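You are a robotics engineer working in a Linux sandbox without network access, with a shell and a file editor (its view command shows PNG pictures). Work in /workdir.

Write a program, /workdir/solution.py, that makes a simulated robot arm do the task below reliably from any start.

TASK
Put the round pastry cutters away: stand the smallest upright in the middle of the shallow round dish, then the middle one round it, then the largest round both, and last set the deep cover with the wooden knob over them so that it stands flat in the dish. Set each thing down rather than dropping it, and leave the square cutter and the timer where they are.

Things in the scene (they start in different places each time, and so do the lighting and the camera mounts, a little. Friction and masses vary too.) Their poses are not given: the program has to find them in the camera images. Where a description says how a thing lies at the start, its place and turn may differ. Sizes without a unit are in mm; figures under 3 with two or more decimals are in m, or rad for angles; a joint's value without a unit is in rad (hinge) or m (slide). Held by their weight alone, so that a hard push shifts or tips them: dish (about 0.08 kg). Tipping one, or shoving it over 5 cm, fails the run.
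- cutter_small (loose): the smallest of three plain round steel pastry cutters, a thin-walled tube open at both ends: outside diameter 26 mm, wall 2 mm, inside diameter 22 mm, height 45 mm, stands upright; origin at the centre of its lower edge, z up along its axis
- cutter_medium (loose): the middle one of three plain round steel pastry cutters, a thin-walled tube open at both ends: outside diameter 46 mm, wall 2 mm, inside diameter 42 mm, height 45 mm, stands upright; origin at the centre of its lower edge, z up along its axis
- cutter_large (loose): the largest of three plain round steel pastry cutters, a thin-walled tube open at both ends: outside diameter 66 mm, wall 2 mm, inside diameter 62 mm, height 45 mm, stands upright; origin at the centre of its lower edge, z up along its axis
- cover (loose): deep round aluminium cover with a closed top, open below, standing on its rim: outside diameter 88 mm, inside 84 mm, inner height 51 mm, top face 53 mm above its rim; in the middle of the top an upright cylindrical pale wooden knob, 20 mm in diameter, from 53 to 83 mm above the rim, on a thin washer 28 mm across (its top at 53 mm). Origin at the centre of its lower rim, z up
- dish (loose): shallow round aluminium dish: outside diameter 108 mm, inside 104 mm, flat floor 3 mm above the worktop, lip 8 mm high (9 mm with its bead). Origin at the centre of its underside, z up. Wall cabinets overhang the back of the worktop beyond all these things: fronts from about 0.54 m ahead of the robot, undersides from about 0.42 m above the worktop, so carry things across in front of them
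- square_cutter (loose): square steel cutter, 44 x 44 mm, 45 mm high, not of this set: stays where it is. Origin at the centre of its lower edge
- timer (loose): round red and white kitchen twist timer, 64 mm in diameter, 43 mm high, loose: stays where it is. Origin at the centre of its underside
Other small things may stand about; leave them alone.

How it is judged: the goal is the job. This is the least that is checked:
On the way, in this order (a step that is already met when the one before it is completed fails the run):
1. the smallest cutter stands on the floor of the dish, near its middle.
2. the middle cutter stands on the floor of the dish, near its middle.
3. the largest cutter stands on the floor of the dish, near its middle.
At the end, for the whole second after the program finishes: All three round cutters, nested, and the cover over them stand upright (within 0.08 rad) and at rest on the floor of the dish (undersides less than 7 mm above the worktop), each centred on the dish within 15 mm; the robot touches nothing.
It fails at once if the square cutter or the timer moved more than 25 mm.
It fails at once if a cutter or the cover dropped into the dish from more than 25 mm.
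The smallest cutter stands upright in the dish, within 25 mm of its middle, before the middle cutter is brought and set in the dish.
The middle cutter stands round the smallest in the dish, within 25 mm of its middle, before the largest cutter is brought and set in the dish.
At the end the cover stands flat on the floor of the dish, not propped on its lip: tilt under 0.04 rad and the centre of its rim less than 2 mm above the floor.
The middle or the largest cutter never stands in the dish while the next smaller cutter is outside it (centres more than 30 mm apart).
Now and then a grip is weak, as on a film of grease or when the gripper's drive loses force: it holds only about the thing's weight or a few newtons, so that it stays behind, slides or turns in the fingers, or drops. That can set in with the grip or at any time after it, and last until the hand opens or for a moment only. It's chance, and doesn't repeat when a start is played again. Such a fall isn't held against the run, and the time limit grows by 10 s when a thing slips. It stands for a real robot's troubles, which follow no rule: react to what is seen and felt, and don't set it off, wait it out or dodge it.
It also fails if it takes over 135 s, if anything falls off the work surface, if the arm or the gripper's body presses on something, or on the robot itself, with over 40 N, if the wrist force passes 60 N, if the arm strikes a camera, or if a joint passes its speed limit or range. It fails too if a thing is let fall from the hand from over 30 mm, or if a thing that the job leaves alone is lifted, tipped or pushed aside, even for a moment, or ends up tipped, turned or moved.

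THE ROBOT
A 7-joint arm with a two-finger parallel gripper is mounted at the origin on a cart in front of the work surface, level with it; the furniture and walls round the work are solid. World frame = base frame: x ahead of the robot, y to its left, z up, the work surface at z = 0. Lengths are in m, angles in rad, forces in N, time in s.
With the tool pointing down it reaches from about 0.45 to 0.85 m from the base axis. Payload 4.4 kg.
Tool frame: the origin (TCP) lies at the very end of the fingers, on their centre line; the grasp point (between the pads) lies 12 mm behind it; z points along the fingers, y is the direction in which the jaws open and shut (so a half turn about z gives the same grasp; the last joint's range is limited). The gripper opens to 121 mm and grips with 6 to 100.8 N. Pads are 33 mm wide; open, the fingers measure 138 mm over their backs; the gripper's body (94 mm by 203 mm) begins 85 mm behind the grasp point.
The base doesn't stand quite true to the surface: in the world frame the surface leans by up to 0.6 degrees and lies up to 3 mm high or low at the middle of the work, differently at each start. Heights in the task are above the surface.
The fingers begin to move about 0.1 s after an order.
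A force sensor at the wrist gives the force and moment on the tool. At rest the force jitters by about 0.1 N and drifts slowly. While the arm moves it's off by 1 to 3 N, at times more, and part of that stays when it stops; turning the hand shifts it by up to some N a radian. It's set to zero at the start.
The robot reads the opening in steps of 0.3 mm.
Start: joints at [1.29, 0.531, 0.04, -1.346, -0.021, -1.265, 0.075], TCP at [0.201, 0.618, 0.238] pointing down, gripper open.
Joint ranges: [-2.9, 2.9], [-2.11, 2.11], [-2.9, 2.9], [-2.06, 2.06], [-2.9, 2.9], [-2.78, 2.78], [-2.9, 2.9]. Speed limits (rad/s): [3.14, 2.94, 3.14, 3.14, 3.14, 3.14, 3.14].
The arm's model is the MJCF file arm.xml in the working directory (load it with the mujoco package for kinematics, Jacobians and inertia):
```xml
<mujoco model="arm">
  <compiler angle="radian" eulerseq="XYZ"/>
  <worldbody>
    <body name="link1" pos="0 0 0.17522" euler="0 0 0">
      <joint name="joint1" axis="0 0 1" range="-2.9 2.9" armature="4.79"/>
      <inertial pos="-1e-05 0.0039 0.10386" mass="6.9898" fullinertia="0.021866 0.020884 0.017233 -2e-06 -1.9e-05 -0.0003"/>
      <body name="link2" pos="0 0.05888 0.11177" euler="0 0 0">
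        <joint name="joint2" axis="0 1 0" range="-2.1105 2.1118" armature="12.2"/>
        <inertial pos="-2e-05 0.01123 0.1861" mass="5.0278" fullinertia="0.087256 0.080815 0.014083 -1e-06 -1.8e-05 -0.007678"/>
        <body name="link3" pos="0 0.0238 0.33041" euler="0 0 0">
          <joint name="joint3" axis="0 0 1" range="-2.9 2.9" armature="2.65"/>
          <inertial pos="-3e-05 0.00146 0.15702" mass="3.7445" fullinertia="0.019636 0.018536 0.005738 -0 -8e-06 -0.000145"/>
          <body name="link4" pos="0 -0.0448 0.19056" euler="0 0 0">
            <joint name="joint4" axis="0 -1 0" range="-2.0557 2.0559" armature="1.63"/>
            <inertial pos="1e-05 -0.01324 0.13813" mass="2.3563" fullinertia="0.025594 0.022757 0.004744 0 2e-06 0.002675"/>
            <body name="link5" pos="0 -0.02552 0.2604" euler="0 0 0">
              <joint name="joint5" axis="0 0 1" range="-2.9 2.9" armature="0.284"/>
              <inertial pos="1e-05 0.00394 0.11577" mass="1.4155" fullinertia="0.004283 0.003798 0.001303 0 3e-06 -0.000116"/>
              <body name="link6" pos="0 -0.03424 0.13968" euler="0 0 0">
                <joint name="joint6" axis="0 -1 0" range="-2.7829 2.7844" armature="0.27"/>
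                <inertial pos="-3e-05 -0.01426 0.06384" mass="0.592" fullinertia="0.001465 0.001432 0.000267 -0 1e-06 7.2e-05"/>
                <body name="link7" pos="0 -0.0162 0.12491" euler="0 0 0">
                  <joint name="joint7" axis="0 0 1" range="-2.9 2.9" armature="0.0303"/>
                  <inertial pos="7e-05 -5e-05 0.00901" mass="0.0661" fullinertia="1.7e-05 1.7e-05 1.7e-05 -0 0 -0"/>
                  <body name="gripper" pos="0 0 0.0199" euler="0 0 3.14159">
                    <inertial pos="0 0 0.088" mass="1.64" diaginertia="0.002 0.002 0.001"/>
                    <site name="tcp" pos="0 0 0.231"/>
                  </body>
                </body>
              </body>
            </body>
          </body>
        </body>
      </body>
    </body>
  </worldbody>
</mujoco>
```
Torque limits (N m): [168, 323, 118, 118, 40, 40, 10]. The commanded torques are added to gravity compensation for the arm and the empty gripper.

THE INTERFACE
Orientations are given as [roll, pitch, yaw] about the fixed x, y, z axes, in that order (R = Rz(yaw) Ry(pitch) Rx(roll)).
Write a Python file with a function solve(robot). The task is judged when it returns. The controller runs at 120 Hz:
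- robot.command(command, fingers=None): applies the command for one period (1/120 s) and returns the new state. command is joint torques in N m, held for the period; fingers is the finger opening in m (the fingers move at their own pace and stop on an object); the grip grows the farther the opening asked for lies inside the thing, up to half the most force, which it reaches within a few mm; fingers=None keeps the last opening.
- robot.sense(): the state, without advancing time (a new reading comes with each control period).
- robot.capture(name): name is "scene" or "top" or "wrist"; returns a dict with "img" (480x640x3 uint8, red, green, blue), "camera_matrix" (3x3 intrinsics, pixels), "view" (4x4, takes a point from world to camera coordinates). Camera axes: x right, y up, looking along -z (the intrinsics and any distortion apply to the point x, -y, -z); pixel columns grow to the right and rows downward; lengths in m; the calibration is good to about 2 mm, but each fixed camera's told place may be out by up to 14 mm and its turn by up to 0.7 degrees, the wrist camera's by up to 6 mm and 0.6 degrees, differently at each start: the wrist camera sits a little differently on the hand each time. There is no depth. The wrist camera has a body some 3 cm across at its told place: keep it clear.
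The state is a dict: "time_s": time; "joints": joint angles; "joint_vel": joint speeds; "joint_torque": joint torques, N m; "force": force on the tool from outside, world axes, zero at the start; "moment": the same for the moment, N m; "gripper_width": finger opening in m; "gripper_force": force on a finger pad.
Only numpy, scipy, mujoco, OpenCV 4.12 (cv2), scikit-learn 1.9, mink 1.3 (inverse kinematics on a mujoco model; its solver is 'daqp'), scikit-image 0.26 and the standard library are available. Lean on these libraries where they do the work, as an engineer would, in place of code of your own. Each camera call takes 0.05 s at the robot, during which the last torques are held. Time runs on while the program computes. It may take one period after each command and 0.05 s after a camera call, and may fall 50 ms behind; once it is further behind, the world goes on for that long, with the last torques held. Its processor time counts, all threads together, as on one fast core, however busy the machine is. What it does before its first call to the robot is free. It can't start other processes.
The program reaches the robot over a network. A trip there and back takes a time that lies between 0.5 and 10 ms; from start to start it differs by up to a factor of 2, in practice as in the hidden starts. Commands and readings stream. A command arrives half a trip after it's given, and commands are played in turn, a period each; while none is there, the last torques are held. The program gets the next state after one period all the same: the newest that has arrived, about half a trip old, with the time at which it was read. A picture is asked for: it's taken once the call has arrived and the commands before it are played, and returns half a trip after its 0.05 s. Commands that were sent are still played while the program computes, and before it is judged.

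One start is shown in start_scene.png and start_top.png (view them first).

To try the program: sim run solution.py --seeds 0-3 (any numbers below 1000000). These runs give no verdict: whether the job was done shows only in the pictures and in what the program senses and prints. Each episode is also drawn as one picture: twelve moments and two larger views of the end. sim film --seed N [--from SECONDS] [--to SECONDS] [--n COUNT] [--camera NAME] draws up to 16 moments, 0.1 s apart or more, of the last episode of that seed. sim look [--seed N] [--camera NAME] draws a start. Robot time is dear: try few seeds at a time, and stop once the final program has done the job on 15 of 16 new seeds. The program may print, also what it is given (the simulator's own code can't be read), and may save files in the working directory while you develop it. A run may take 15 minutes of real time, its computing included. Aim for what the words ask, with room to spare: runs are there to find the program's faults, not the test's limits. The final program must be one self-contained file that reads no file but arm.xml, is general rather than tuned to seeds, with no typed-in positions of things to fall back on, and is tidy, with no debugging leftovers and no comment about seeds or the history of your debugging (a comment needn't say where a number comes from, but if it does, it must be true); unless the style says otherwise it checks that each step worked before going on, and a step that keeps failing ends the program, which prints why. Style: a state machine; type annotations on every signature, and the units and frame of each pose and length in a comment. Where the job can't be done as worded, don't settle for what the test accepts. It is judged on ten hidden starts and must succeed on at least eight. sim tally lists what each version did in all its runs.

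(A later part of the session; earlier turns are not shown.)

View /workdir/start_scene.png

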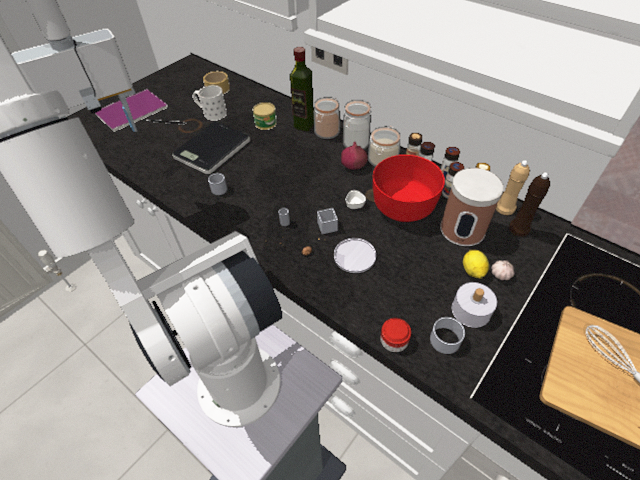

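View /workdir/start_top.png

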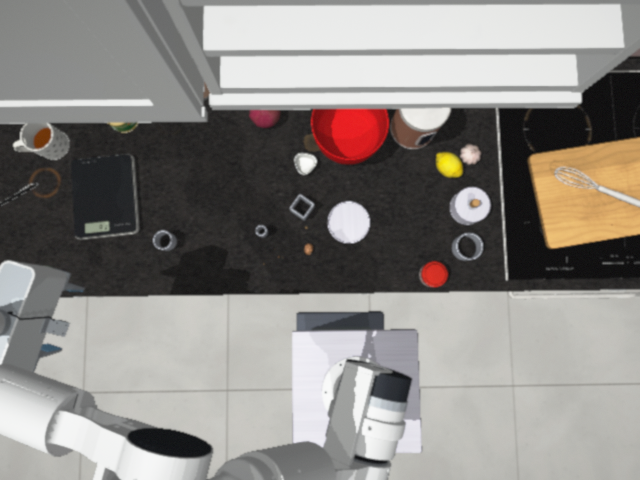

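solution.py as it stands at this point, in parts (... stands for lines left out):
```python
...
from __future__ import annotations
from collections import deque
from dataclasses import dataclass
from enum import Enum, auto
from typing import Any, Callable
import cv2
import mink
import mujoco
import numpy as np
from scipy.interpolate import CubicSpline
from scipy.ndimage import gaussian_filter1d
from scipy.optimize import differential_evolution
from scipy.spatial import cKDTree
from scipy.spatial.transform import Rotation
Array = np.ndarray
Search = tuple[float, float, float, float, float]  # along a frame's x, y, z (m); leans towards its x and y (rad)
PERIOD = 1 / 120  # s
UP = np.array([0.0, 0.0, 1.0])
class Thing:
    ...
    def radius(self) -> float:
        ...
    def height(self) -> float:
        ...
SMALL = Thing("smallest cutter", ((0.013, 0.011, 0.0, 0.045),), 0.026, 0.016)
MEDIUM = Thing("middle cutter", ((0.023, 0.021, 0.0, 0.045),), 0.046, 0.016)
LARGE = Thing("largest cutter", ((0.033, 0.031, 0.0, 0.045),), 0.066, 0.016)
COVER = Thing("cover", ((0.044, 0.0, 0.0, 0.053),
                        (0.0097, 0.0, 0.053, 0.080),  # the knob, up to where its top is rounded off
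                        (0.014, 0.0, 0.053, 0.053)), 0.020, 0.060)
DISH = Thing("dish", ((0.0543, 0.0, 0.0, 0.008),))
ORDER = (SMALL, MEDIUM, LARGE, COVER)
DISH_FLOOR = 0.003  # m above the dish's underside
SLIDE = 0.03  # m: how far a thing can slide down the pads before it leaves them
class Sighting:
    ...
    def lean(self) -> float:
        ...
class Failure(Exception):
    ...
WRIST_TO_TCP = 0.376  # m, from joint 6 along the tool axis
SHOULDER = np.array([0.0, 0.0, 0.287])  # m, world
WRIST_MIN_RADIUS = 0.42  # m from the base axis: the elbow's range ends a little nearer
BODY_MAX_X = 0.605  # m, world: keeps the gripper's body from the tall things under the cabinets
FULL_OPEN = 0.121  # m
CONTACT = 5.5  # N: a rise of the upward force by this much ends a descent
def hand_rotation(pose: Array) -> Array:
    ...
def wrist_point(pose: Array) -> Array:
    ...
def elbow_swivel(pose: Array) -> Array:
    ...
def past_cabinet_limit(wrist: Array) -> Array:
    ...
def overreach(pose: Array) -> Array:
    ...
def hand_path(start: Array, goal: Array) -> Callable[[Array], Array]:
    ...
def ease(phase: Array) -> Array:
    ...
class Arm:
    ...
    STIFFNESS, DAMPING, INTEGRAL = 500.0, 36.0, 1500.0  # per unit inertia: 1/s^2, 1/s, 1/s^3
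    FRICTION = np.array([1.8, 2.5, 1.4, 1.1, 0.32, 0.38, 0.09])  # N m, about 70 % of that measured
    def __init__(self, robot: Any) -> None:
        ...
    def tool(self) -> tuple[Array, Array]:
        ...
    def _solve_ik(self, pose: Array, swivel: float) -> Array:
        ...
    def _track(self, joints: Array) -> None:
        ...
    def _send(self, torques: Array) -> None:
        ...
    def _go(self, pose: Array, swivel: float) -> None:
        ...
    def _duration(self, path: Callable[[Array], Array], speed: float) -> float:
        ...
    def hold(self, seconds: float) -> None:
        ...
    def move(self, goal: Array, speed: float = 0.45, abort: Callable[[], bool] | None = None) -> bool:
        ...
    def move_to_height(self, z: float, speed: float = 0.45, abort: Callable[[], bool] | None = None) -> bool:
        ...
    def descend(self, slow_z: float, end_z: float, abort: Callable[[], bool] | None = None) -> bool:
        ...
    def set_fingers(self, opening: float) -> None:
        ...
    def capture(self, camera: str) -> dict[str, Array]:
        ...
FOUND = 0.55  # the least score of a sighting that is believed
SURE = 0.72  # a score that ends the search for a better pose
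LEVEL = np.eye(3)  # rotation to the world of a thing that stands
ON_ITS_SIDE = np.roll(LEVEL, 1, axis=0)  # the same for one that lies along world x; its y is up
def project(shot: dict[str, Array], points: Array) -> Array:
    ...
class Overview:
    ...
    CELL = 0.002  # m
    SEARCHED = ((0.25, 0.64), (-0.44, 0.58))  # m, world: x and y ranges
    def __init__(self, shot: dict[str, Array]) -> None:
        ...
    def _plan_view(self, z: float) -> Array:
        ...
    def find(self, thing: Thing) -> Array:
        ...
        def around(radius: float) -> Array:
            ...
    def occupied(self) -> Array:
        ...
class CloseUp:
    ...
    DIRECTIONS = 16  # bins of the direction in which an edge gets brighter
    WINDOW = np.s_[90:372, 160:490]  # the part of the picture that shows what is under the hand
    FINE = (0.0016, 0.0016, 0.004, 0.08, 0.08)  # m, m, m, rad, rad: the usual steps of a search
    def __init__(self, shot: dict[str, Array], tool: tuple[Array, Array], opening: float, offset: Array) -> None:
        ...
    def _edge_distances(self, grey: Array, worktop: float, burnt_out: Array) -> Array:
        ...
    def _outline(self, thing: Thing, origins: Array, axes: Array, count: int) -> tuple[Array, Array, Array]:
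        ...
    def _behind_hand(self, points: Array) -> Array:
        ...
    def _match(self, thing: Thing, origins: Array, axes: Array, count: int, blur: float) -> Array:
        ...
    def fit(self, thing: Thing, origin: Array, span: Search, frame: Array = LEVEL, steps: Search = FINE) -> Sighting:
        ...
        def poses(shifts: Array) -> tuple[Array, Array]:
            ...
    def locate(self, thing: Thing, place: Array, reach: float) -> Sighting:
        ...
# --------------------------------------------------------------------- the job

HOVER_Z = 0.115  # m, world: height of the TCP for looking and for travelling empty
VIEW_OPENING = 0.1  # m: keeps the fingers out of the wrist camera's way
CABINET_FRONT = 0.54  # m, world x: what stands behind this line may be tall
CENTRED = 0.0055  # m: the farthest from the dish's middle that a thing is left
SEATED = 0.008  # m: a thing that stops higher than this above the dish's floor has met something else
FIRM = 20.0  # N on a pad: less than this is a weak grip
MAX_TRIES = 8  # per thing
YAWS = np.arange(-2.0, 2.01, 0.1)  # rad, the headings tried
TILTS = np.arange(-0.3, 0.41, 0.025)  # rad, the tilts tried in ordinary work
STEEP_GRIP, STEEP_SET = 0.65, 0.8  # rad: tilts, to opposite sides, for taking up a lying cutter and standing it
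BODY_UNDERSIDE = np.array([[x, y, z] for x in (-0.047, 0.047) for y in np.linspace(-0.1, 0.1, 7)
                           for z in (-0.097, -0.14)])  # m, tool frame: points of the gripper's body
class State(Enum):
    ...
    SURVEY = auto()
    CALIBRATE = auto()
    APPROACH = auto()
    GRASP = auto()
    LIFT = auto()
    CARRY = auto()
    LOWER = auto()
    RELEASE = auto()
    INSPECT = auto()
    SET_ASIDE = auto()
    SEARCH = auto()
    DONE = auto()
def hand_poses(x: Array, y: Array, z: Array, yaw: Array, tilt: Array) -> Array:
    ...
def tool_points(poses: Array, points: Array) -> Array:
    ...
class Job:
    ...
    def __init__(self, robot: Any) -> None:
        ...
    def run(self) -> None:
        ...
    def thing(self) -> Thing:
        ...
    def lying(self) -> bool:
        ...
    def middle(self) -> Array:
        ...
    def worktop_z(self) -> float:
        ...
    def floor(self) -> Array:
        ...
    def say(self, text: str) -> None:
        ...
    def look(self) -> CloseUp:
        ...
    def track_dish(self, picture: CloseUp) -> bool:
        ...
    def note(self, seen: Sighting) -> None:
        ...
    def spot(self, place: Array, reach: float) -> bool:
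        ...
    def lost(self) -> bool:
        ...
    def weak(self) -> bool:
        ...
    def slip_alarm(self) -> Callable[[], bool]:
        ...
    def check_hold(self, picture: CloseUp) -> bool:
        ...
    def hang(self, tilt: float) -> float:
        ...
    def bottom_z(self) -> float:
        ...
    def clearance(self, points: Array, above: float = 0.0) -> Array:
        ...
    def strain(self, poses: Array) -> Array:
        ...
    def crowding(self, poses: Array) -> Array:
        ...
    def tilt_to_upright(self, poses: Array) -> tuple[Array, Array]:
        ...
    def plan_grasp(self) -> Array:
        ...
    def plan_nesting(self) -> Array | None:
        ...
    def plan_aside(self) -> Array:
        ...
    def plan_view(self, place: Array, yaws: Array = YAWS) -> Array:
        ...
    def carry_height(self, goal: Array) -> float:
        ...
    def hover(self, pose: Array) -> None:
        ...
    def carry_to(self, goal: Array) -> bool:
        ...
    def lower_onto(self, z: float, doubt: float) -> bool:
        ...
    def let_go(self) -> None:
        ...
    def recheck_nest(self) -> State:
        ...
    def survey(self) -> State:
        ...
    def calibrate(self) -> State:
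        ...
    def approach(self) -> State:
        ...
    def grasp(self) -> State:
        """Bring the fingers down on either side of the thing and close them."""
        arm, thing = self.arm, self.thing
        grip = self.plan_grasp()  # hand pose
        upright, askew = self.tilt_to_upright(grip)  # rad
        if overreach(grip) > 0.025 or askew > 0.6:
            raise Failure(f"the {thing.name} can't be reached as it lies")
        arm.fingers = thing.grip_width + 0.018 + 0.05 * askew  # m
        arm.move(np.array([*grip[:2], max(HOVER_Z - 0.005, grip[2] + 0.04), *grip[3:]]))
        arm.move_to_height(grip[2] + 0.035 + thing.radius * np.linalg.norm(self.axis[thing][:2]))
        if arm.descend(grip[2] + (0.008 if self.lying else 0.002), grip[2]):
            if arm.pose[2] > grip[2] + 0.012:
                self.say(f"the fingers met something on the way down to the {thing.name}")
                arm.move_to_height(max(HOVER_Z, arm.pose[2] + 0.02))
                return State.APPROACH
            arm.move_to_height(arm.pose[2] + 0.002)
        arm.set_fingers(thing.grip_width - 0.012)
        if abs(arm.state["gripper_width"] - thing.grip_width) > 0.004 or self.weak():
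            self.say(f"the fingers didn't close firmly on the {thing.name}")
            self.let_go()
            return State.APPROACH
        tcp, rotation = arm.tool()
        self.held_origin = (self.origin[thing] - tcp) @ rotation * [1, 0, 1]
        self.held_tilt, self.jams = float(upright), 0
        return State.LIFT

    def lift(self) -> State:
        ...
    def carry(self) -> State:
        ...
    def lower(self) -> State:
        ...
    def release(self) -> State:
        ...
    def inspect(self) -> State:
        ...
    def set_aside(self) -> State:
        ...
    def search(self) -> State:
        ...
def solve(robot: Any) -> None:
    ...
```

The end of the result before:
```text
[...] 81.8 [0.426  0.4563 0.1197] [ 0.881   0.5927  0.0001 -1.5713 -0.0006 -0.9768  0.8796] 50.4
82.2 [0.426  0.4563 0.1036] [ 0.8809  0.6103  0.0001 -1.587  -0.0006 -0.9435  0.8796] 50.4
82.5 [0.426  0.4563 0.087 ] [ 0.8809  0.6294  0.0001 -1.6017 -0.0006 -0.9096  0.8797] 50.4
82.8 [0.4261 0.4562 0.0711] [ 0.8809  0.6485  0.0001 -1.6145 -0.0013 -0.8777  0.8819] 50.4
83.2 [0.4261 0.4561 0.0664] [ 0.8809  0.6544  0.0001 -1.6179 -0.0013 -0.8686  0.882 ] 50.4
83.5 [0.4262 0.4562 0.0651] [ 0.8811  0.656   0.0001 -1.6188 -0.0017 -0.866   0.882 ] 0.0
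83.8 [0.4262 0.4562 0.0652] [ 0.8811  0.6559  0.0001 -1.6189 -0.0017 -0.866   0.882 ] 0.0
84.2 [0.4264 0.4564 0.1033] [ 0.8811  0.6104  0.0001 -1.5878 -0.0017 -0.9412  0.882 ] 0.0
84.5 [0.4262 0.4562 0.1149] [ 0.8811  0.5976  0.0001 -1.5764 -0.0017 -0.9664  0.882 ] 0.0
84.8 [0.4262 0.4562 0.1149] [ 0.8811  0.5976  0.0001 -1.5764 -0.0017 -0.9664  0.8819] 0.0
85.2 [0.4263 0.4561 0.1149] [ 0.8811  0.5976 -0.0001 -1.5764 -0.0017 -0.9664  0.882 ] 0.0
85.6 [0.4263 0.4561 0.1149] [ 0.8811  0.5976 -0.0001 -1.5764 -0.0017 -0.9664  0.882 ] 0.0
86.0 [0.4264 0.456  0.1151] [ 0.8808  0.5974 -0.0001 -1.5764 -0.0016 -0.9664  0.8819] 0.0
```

```bash
cd /workdir && sim film --seed 1006 --from 67.4 --to 68.5 --n 12 --camera wrist; sim film --seed 1006 --from 67.6 --to 68.4 --n 4 --camera scene
```

```text
picture: /workdir/pics/part_3_1006.png
picture: /workdir/pics/part_4_1006.png
```

View /workdir/pics/part_3_1006.png

View /workdir/pics/part_4_1006.png

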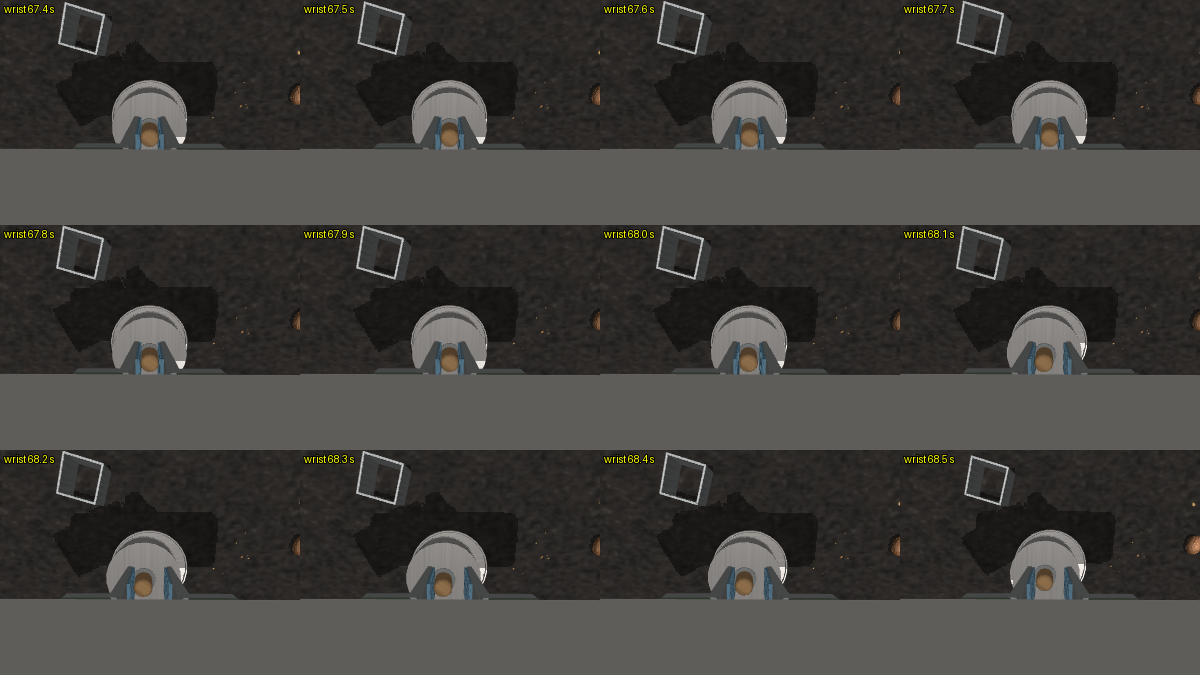

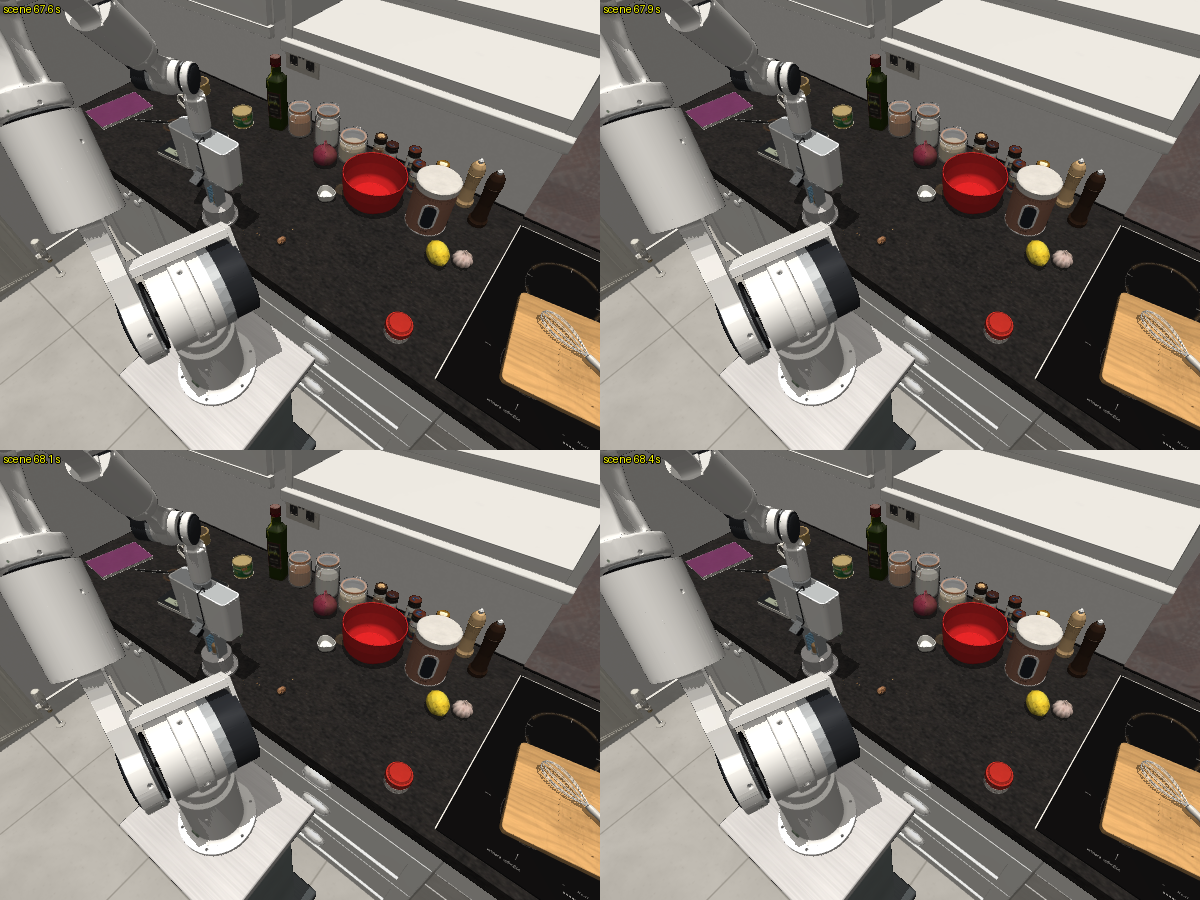

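```bash
cd /workdir && sim run solution.py --seeds 1008-1011
```

```text
seed 1008: ran (60.51 s, 1.11 s of it while the program computed)
  peaks (forces smoothed over 0.04 s; joint_speed as a share of its limit): {'wrist_N': 8.09, 'joint_speed': 0.51}
  printed:
      14.9 s  the smallest cutter stands 0.9 mm from the middle of the dish
      26.6 s  the middle cutter stands 0.7 mm from the middle of the dish
      42.1 s  the largest cutter stands 1.0 mm from the middle of the dish
      46.4 s  the fingers didn't close firmly on the cover
      58.9 s  the cover stands 0.4 mm from the middle of the dish
      58.9 s  done
seed 1009: ran (70.18 s, 1.09 s of it while the program computed)
  peaks (forces smoothed over 0.04 s; joint_speed as a share of its limit): {'wrist_N': 6.44, 'joint_speed': 0.52}
  printed:
      17.8 s  the smallest cutter stands 0.3 mm from the middle of the dish
      35.9 s  the middle cutter stands 0.3 mm from the middle of the dish
      53.2 s  the largest cutter stands 1.0 mm from the middle of the dish
      57.1 s  the fingers didn't close firmly on the cover
      68.6 s  the cover stands 1.7 mm from the middle of the dish
      68.6 s  done
seed 1010: ran (86.77 s, 1.52 s of it while the program computed)
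  peaks (forces smoothed over 0.04 s; joint_speed as a share of its limit): {'wrist_N': 19.55, 'joint_speed': 0.52}
  printed:
      18.3 s  the smallest cutter stands 1.4 mm from the middle of the dish
      30.7 s  the middle cutter stands 1.9 mm from the middle of the dish
      42.6 s  the largest cutter stands 1.5 mm from the middle of the dish
      56.6 s  the cover stands 7.6 mm from the middle of the dish
      66.1 s  the cover stands 6.0 mm from the middle of the dish
      75.7 s  the cover stands 6.1 mm from the middle of the dish
      85.2 s  the cover stands 0.9 mm from the middle of the dish
      85.2 s  done
seed 1011: ran (67.49 s, 1.19 s of it while the program computed)
  peaks (forces smoothed over 0.04 s; joint_speed as a share of its limit): {'wrist_N': 6.23, 'joint_speed': 0.52}
  printed:
      23.4 s  the smallest cutter stands 1.1 mm from the middle of the dish
      40.3 s  the middle cutter stands 1.1 mm from the middle of the dish
      52.5 s  the largest cutter stands 0.9 mm from the middle of the dish
      65.9 s  the cover stands 0.8 mm from the middle of the dish
      65.9 s  done
seed 1008 drawn, picture: /workdir/pics/film_41_1008.png
seed 1009 drawn, picture: /workdir/pics/film_41_1009.png
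seed 1010 drawn, picture: /workdir/pics/film_41_1010.png
seed 1011 drawn, picture: /workdir/pics/film_41_1011.png
4 run
```

```bash
cd /workdir && cat solution.py rec_tail.py > dev.py && sim run dev.py --seeds 1010; cat rv.py
```

```text
seed 1010: ran (126.47 s, 3.64 s of it while the program computed)
  peaks (forces smoothed over 0.04 s; joint_speed as a share of its limit): {'wrist_N': 14.15, 'joint_speed': 0.52}
  printed:
      18.4 s  the smallest cutter stands 1.5 mm from the middle of the dish
      30.8 s  the middle cutter stands 2.3 mm from the middle of the dish
      42.6 s  the largest cutter stands 1.5 mm from the middle of the dish
      56.7 s  the cover stands 6.2 mm from the middle of the dish
      66.5 s  the cover stands 6.1 mm from the middle of the dish
      76.0 s  the cover stands 6.4 mm from the middle of the dish
      85.8 s  the cover stands 6.8 mm from the middle of the dish
      95.5 s  the cover stands 6.1 mm from the middle of the dish
     105.1 s  the cover stands 6.1 mm from the middle of the dish
     114.8 s  the cover stands 6.9 mm from the middle of the dish
     124.5 s  the cover stands 7.1 mm from the middle of the dish
     124.5 s  stopped: the cover isn't in place after 8 tries
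    data/r_179922372159.pkl
seed 1010 drawn, picture: /workdir/pics/film_42_1010.png
1 run
import sys,pickle,glob,numpy as np,mujoco,cv2
from plot import plot
import solution as S
np.set_printoptions(precision=1,suppress=True,linewidth=200)
fn=sys.argv[1];t0,t1=(float(sys.argv[2]),float(sys.argv[3])) if len(sys.argv)>2 else (0,999)
log,caps=pickle.load(open(fn,'rb'))
log=[l for l in log if t0<=l['time_s']<=t1];caps=[c for c in caps if t0<=c['st']['time_s']<=t1]
L={k:np.array([l[k] for l in log]) for k in log[0]}
m=mujoco.MjModel.from_xml_path('arm.xml');D=mujoco.MjData(m)
def fk(q):D.qpos[:]=q;mujoco.mj_kinematics(m,D);return D.site_xpos[0].copy(),D.site_xmat[0].reshape(3,3).copy()
P=np.array([fk(q)[0] for q in L['joints']])
plot(L['time_s'],[('xy',P[:,:2]),('z',P[:,2]),('q',L['joints']),('qd',L['joint_vel']),('F',L['force']),('w',np.c_[L['gripper_width'],L['f']]),('gf',L['gripper_force'])],'m.png',H=150)
o=[]
for c in caps:
    p,R=fk(c['st']['joints'])
    print('%.1f'%c['st']['time_s'],c['name'],p*1e3,*['| %s %s ax%s %.2f'%(n[:4],a*1e3,b[:2]*100,s) for n,a,b,s in c['fits']])
    im=c['img'][:,:,::-1].copy();im=im[90:372,160:490].copy() if c['name']=='wrist' else cv2.resize(im,(330,282),interpolation=cv2.INTER_AREA)
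    cv2.putText(im,'%.1f'%c['st']['time_s'],(4,14),0,.5,(0,255,255));o.append(im)
while len(o)%6:o.append(o[0]*0)
cv2.imwrite('m2.png',np.vstack([np.hstack(o[i:i+6]) for i in range(0,len(o),6)]))
```

```bash
cd /workdir && python rv.py data/r_179922372159.pkl 0 44 | cut -c1-200; python rv.py data/r_179922372159.pkl 44 67
```

View /workdir/m.png

View /workdir/m2.png

```text
0.2 top [201.  617.5 238. ]
3.6 wrist [471.5  30.3 115. ] | dish [480.2  32.4  -5.4] ax[0. 0.] 0.95
6.0 wrist [472.3  30.1 114.9] | dish [481.1  29.3  -3.9] ax[0. 0.] 0.96
7.9 wrist [ 481.2 -227.5  115. ] | smal [ 480.9 -227.2   -6.5] ax[0. 0.] 0.89
11.5 wrist [ 481.6 -227.5   22.9] | smal [ 481.  -227.8    5.3] ax[-1.1  0.1] 0.92
14.4 wrist [479.7  30.4  93. ] | smal [478.6  30.1  74.8] ax[ 0.6 -0.1] 0.88 | dish [479.   30.3  -4.7] ax[0. 0.] 0.90
18.4 wrist [480.1  30.2 115. ] | dish [479.3  30.3  -4.3] ax[0. 0.] 0.96 | smal [480.7  29.7  -0.4] ax[0. 0.] 0.83
19.9 wrist [511.4 226.4 115.1] | midd [510.3 224.5  -5.9] ax[0. 0.] 0.85
23.5 wrist [510.5 224.5  23.6] | midd [510.2 224.2   7.3] ax[-0.9 -0. ] 0.76
26.2 wrist [480.9  30.2 131.8] | midd [480.3  30.  115.3] ax[0.9 0. ] 0.76 | dish [479.6  30.1  -5.3] ax[0. 0.] 0.74
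30.8 wrist [480.7  29.8 115. ] | dish [479.3  30.5  -5. ] ax[0. 0.] 0.96 | midd [481.5  29.6   0.2] ax[0. 0.] 0.83
32.4 wrist [ 403.3 -163.6  114.9] | larg [ 403.1 -165.6   -7. ] ax[0. 0.] 0.92
36.0 wrist [ 402.7 -165.    22. ] | larg [ 402.5 -165.3    5.9] ax[-0.4 -0.4] 0.85
38.5 wrist [480.   30.4  91.2] | larg [479.6  29.9  75.2] ax[0.5 0.2] 0.83 | dish [479.   30.3  -5.3] ax[0. 0.] 0.89
42.6 wrist [480.6  30.2 115. ] | dish [479.1  30.4  -4.9] ax[0. 0.] 0.96 | larg [480.5  30.1  -2.4] ax[0. 0.] 0.78
45.0 wrist [471.  374.5 115. ] | cove [470.1 373.   -4. ] ax[0. 0.] 0.87
48.4 wrist [470.5 372.7  68.6] | cove [471.8 372.5   7.2] ax[-3.2  0. ] 0.77
52.2 wrist [480.7  30.3 177.9] | cove [478.8  30.1 116.5] ax[1.9 0. ] 0.78
56.7 wrist [480.7  30.2 115. ] | cove [480.4  36.5  -1.7] ax[0. 0.] 0.83 | cove [480.8  36.4  -1.9] ax[-1.1  0.4] 0.84
57.5 wrist [480.1  36.7 115.1] | cove [480.5  36.6  -2.8] ax[0. 0.] 0.82
60.8 wrist [481.1  36.6  71.1] | cove [481.9  36.3  10.9] ax[-0.8  0. ] 0.73
62.2 wrist [479.2  30.3 135.5] | cove [479.8  30.2  74.6] ax[-0.7 -0.1] 0.70 | cove [479.5  30.3  75.6] ax[ 0.  -0.1] 0.70
66.5 wrist [479.8  30.2 115. ] | cove [480.2  36.6  -1.9] ax[0. 0.] 0.82 | cove [480.7  36.3  -1.7] ax[-0.8  0.6] 0.85
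```

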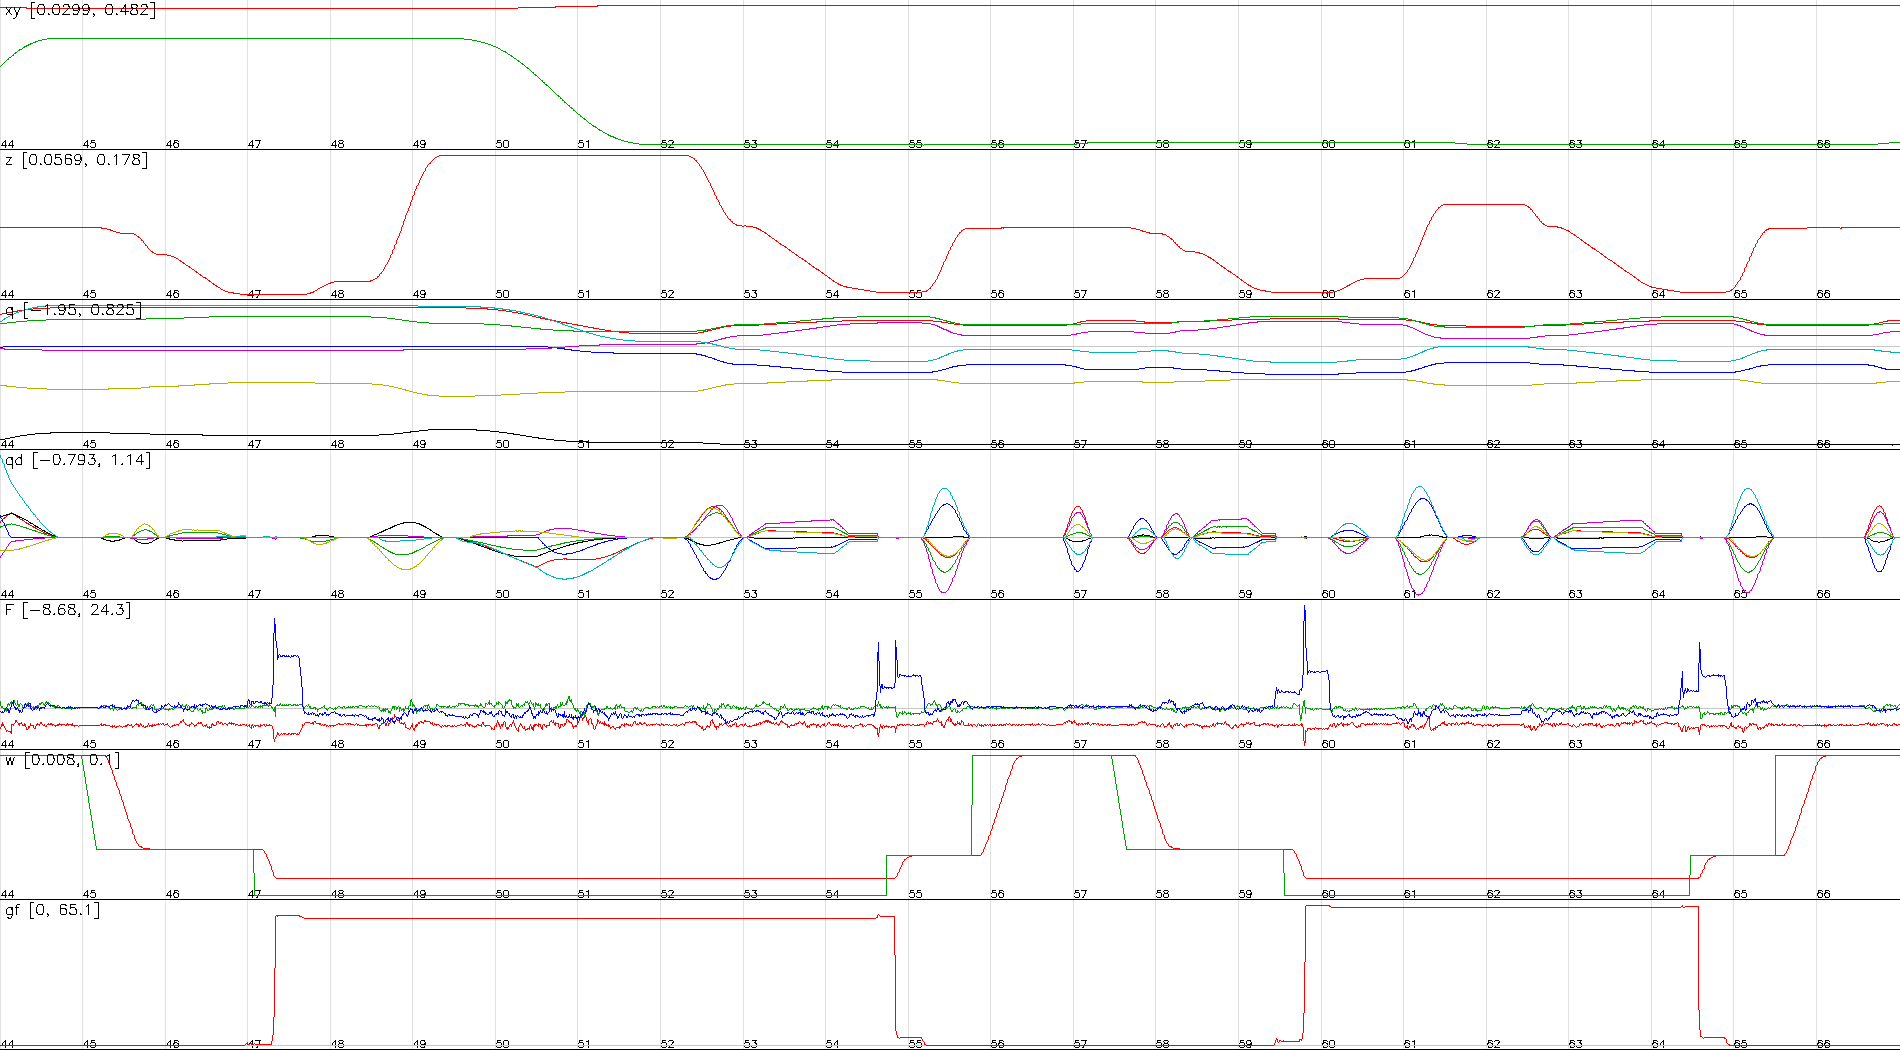

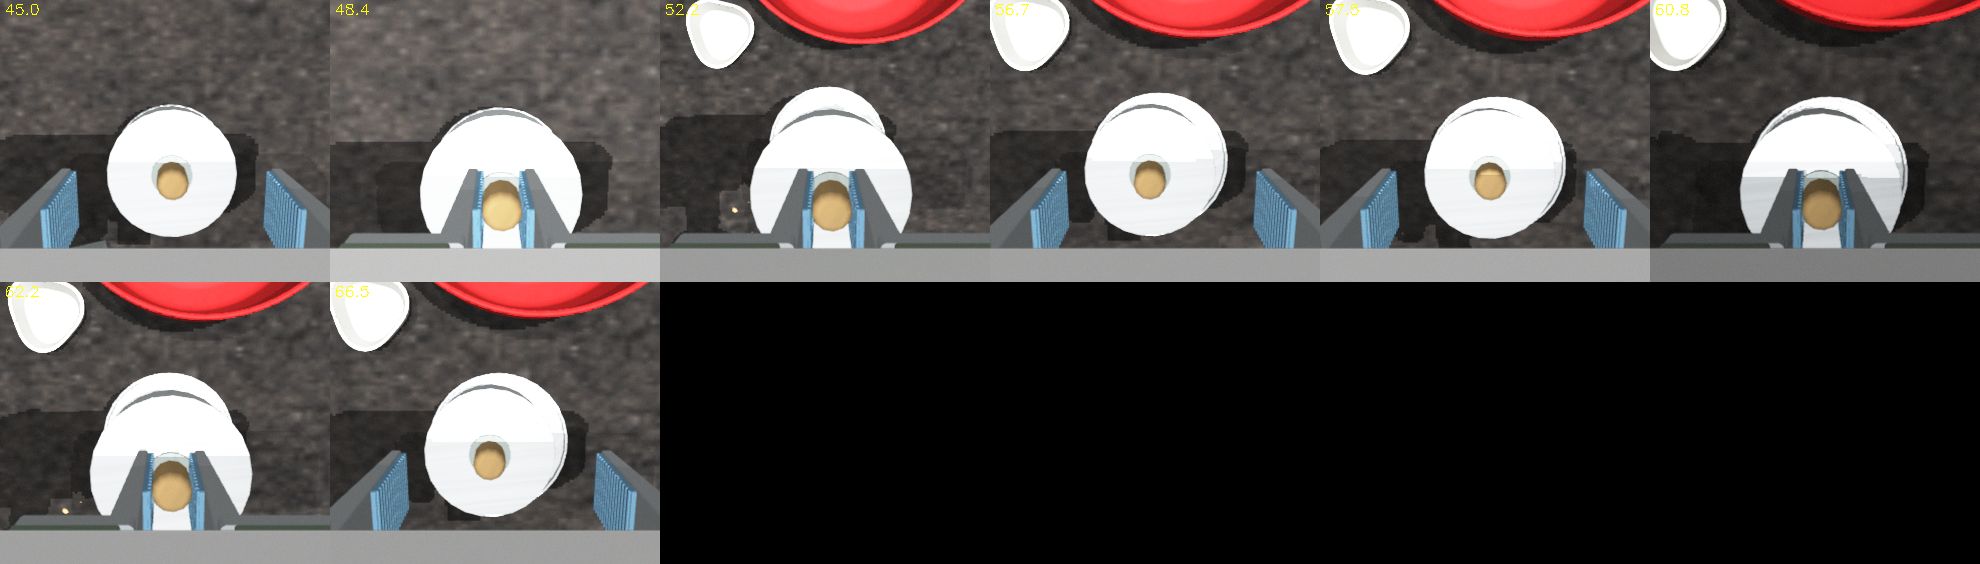

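```bash
cd /workdir && python - <<'E'
s=open('solution.py').read()
def rep(a,b):
    global s
    assert s.count(a)==1,(a,s.count(a))
    s=s.replace(a,b)
rep('''        if arm.descend(grip[2] + (0.008 if self.lying else 0.002), grip[2]):
            if arm.pose[2] > grip[2] + 0.012:
                self.say(f"the fingers met something on the way down to the {thing.name}")
                arm.move_to_height(max(HOVER_Z, arm.pose[2] + 0.02))
                return State.APPROACH
            arm.move_to_height(arm.pose[2] + 0.002)
''','''        tight = self.lying or thing is COVER  # less room under the fingertips than the camera's heights can be out by
        met = arm.descend(grip[2] + (0.008 if tight else 0.002), grip[2] - tight * TIP_ROOM)
        if met and arm.pose[2] > grip[2] + 0.012:
            self.say(f"the fingers met something on the way down to the {thing.name}")
            arm.move_to_height(max(HOVER_Z, arm.pose[2] + 0.02))
            return State.APPROACH
        if met or tight:
            arm.move_to_height(arm.pose[2] + TIP_ROOM)
''')
rep('''FIRM = 20.0''','''TIP_ROOM = 0.004  # m felt to be free under the fingertips: resting on the cover, they would drag it as they open
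FIRM = 20.0''')
open('solution.py','w').write(s)
print(max(map(len,s.splitlines())))
E
cat solution.py rec_tail.py > dev.py && sim run dev.py --seeds 1010,1006
```

```text
120
seed 1010: ran (66.23 s, 1.49 s of it while the program computed)
  peaks (forces smoothed over 0.04 s; joint_speed as a share of its limit): {'wrist_N': 7.13, 'joint_speed': 0.52}
  printed:
      18.4 s  the smallest cutter stands 1.4 mm from the middle of the dish
      30.9 s  the middle cutter stands 2.2 mm from the middle of the dish
      36.1 s  the grip on the largest cutter failed as it was lifted
      49.7 s  the largest cutter stands 1.7 mm from the middle of the dish
      64.5 s  the cover stands 1.3 mm from the middle of the dish
      64.5 s  done
    data/r_179922397470.pkl
seed 1006: ran (68.04 s, 1.39 s of it while the program computed)
  peaks (forces smoothed over 0.04 s; joint_speed as a share of its limit): {'wrist_N': 8.57, 'joint_speed': 0.52}
  printed:
      17.9 s  the smallest cutter stands 1.8 mm from the middle of the dish
      32.4 s  the middle cutter stands 1.6 mm from the middle of the dish
      50.0 s  the largest cutter stands 1.4 mm from the middle of the dish
      66.3 s  the cover stands 1.1 mm from the middle of the dish
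      66.3 s  done
    data/r_179922397805.pkl
seed 1006 drawn, picture: /workdir/pics/film_44_1006.png
seed 1010 drawn, picture: /workdir/pics/film_44_1010.png
2 run
```

```bash
cd /workdir && python rv.py data/r_179922397470.pkl 51 66
```

View /workdir/m.png

```text
52.1 wrist [471.  374.5 115. ] | cove [470.  373.   -4.1] ax[0. 0.] 0.87
56.2 wrist [470.  372.7  72.6] | cove [470.8 372.5   8.4] ax[-2.4  0.1] 0.76
60.1 wrist [481.   30.4 180.5] | cove [478.9  30.1 116.6] ax[2.2 0. ] 0.75
64.5 wrist [480.7  30.3 115. ] | cove [479.9  30.   -2.6] ax[0. 0.] 0.82 | cove [480.4  30.2  -2.7] ax[-1.1 -0.4] 0.83
```

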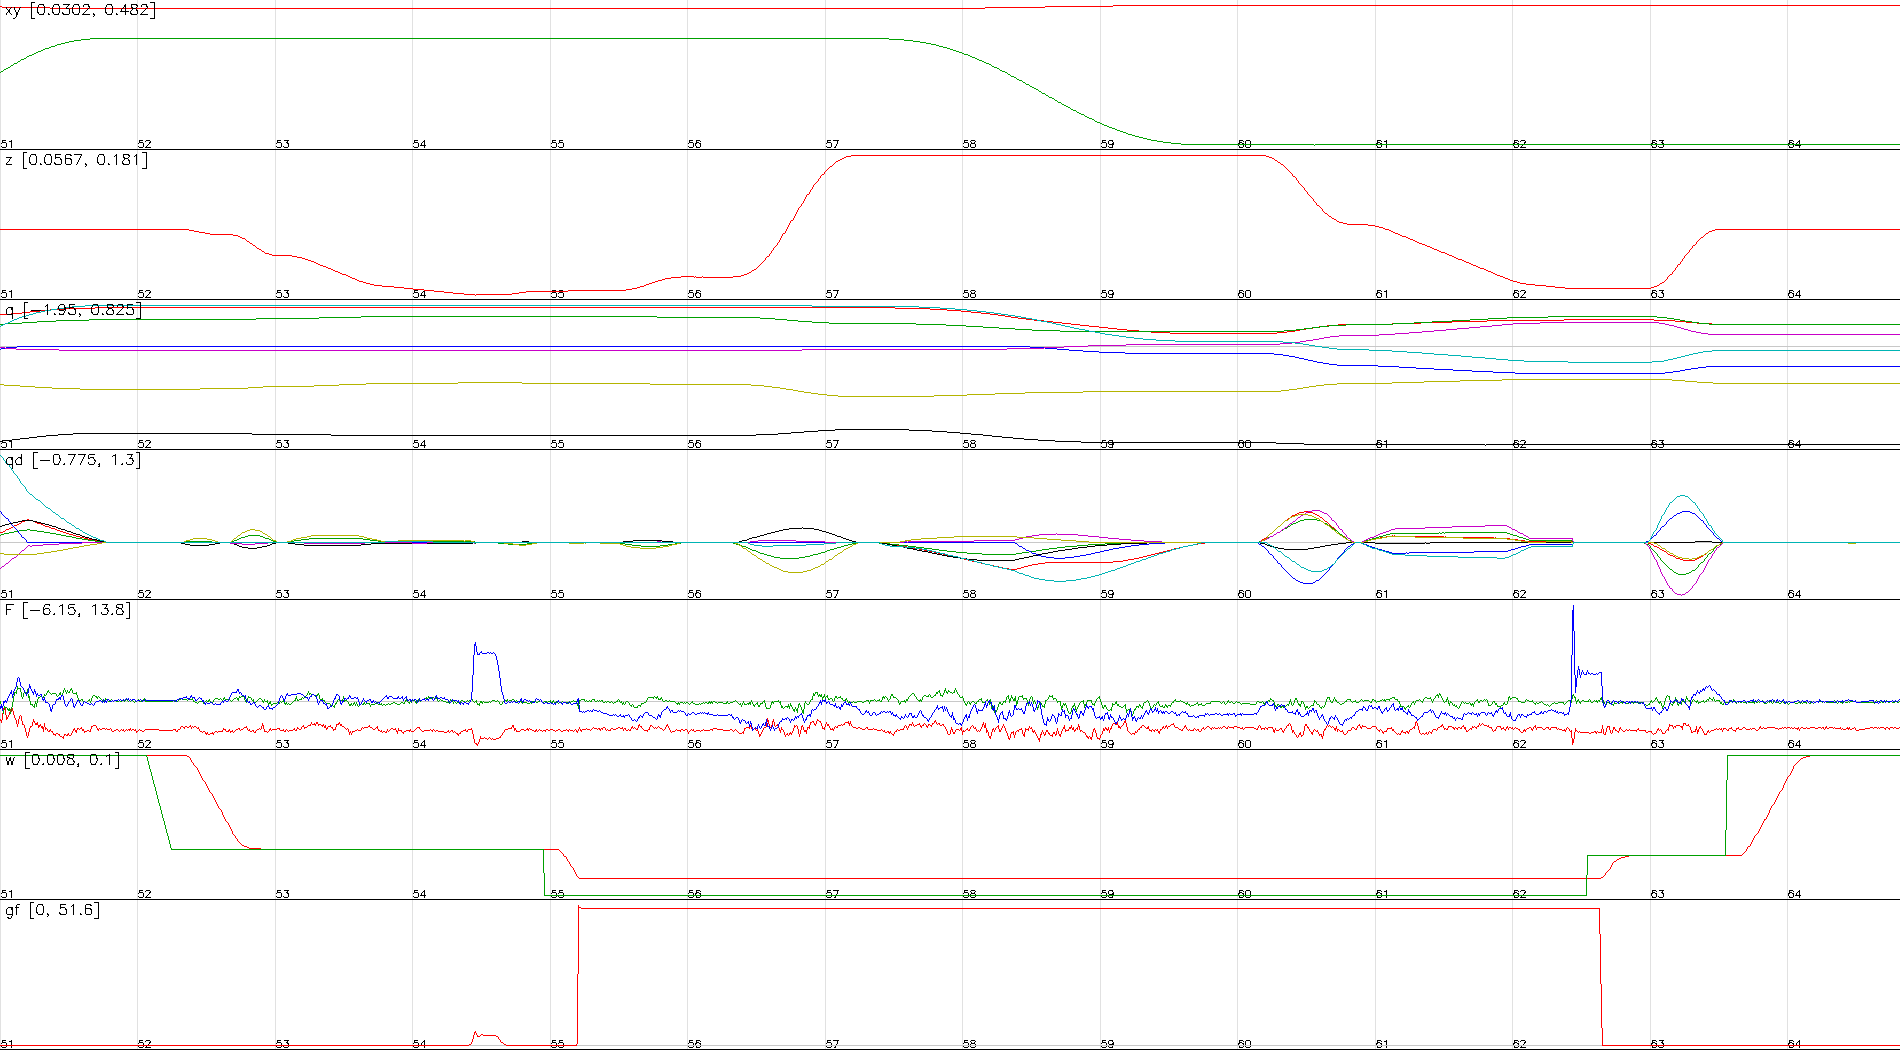

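```bash
cd /workdir && sim run solution.py --seeds 2000-2003
```

```text
seed 2000: ran (66.13 s, 1.39 s of it while the program computed)
  peaks (forces smoothed over 0.04 s; joint_speed as a share of its limit): {'wrist_N': 7.6, 'joint_speed': 0.52}
  printed:
      17.9 s  the smallest cutter stands 1.4 mm from the middle of the dish
      32.7 s  the middle cutter stands 1.3 mm from the middle of the dish
      50.5 s  the largest cutter stands 1.3 mm from the middle of the dish
      64.5 s  the cover stands 1.5 mm from the middle of the dish
      64.5 s  done
seed 2001: ran (61.4 s, 1.06 s of it while the program computed)
  peaks (forces smoothed over 0.04 s; joint_speed as a share of its limit): {'wrist_N': 7.55, 'joint_speed': 0.52}
  printed:
      18.8 s  the smallest cutter stands 0.1 mm from the middle of the dish
      32.8 s  the middle cutter stands 0.6 mm from the middle of the dish
      43.7 s  the largest cutter stands 0.4 mm from the middle of the dish
      59.8 s  the cover stands 0.8 mm from the middle of the dish
      59.8 s  done
seed 2002: ran (67.77 s, 1.45 s of it while the program computed)
  peaks (forces smoothed over 0.04 s; joint_speed as a share of its limit): {'wrist_N': 8.07, 'joint_speed': 0.51}
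  printed:
      24.8 s  the smallest cutter stands 1.0 mm from the middle of the dish
      39.1 s  the middle cutter stands 0.2 mm from the middle of the dish
      54.2 s  the largest cutter stands 0.3 mm from the middle of the dish
      66.2 s  the cover stands 0.6 mm from the middle of the dish
      66.2 s  done
seed 2003: ran (82.28 s, 1.72 s of it while the program computed)
  peaks (forces smoothed over 0.04 s; joint_speed as a share of its limit): {'wrist_N': 10.19, 'joint_speed': 0.52}
  printed:
      11.1 s  the fingers didn't close firmly on the smallest cutter
      27.0 s  the smallest cutter stands 0.7 mm from the middle of the dish
      44.6 s  the middle cutter stands 0.4 mm from the middle of the dish
      55.8 s  the largest cutter stands 5.3 mm from the middle of the dish
      70.2 s  the cover stands 7.7 mm from the middle of the dish
      80.7 s  the cover stands 2.1 mm from the middle of the dish
      80.7 s  done
seed 2000 drawn, picture: /workdir/pics/film_48_2000.png
seed 2001 drawn, picture: /workdir/pics/film_48_2001.png
seed 2002 drawn, picture: /workdir/pics/film_48_2002.png
seed 2003 drawn, picture: /workdir/pics/film_48_2003.png
4 run
```

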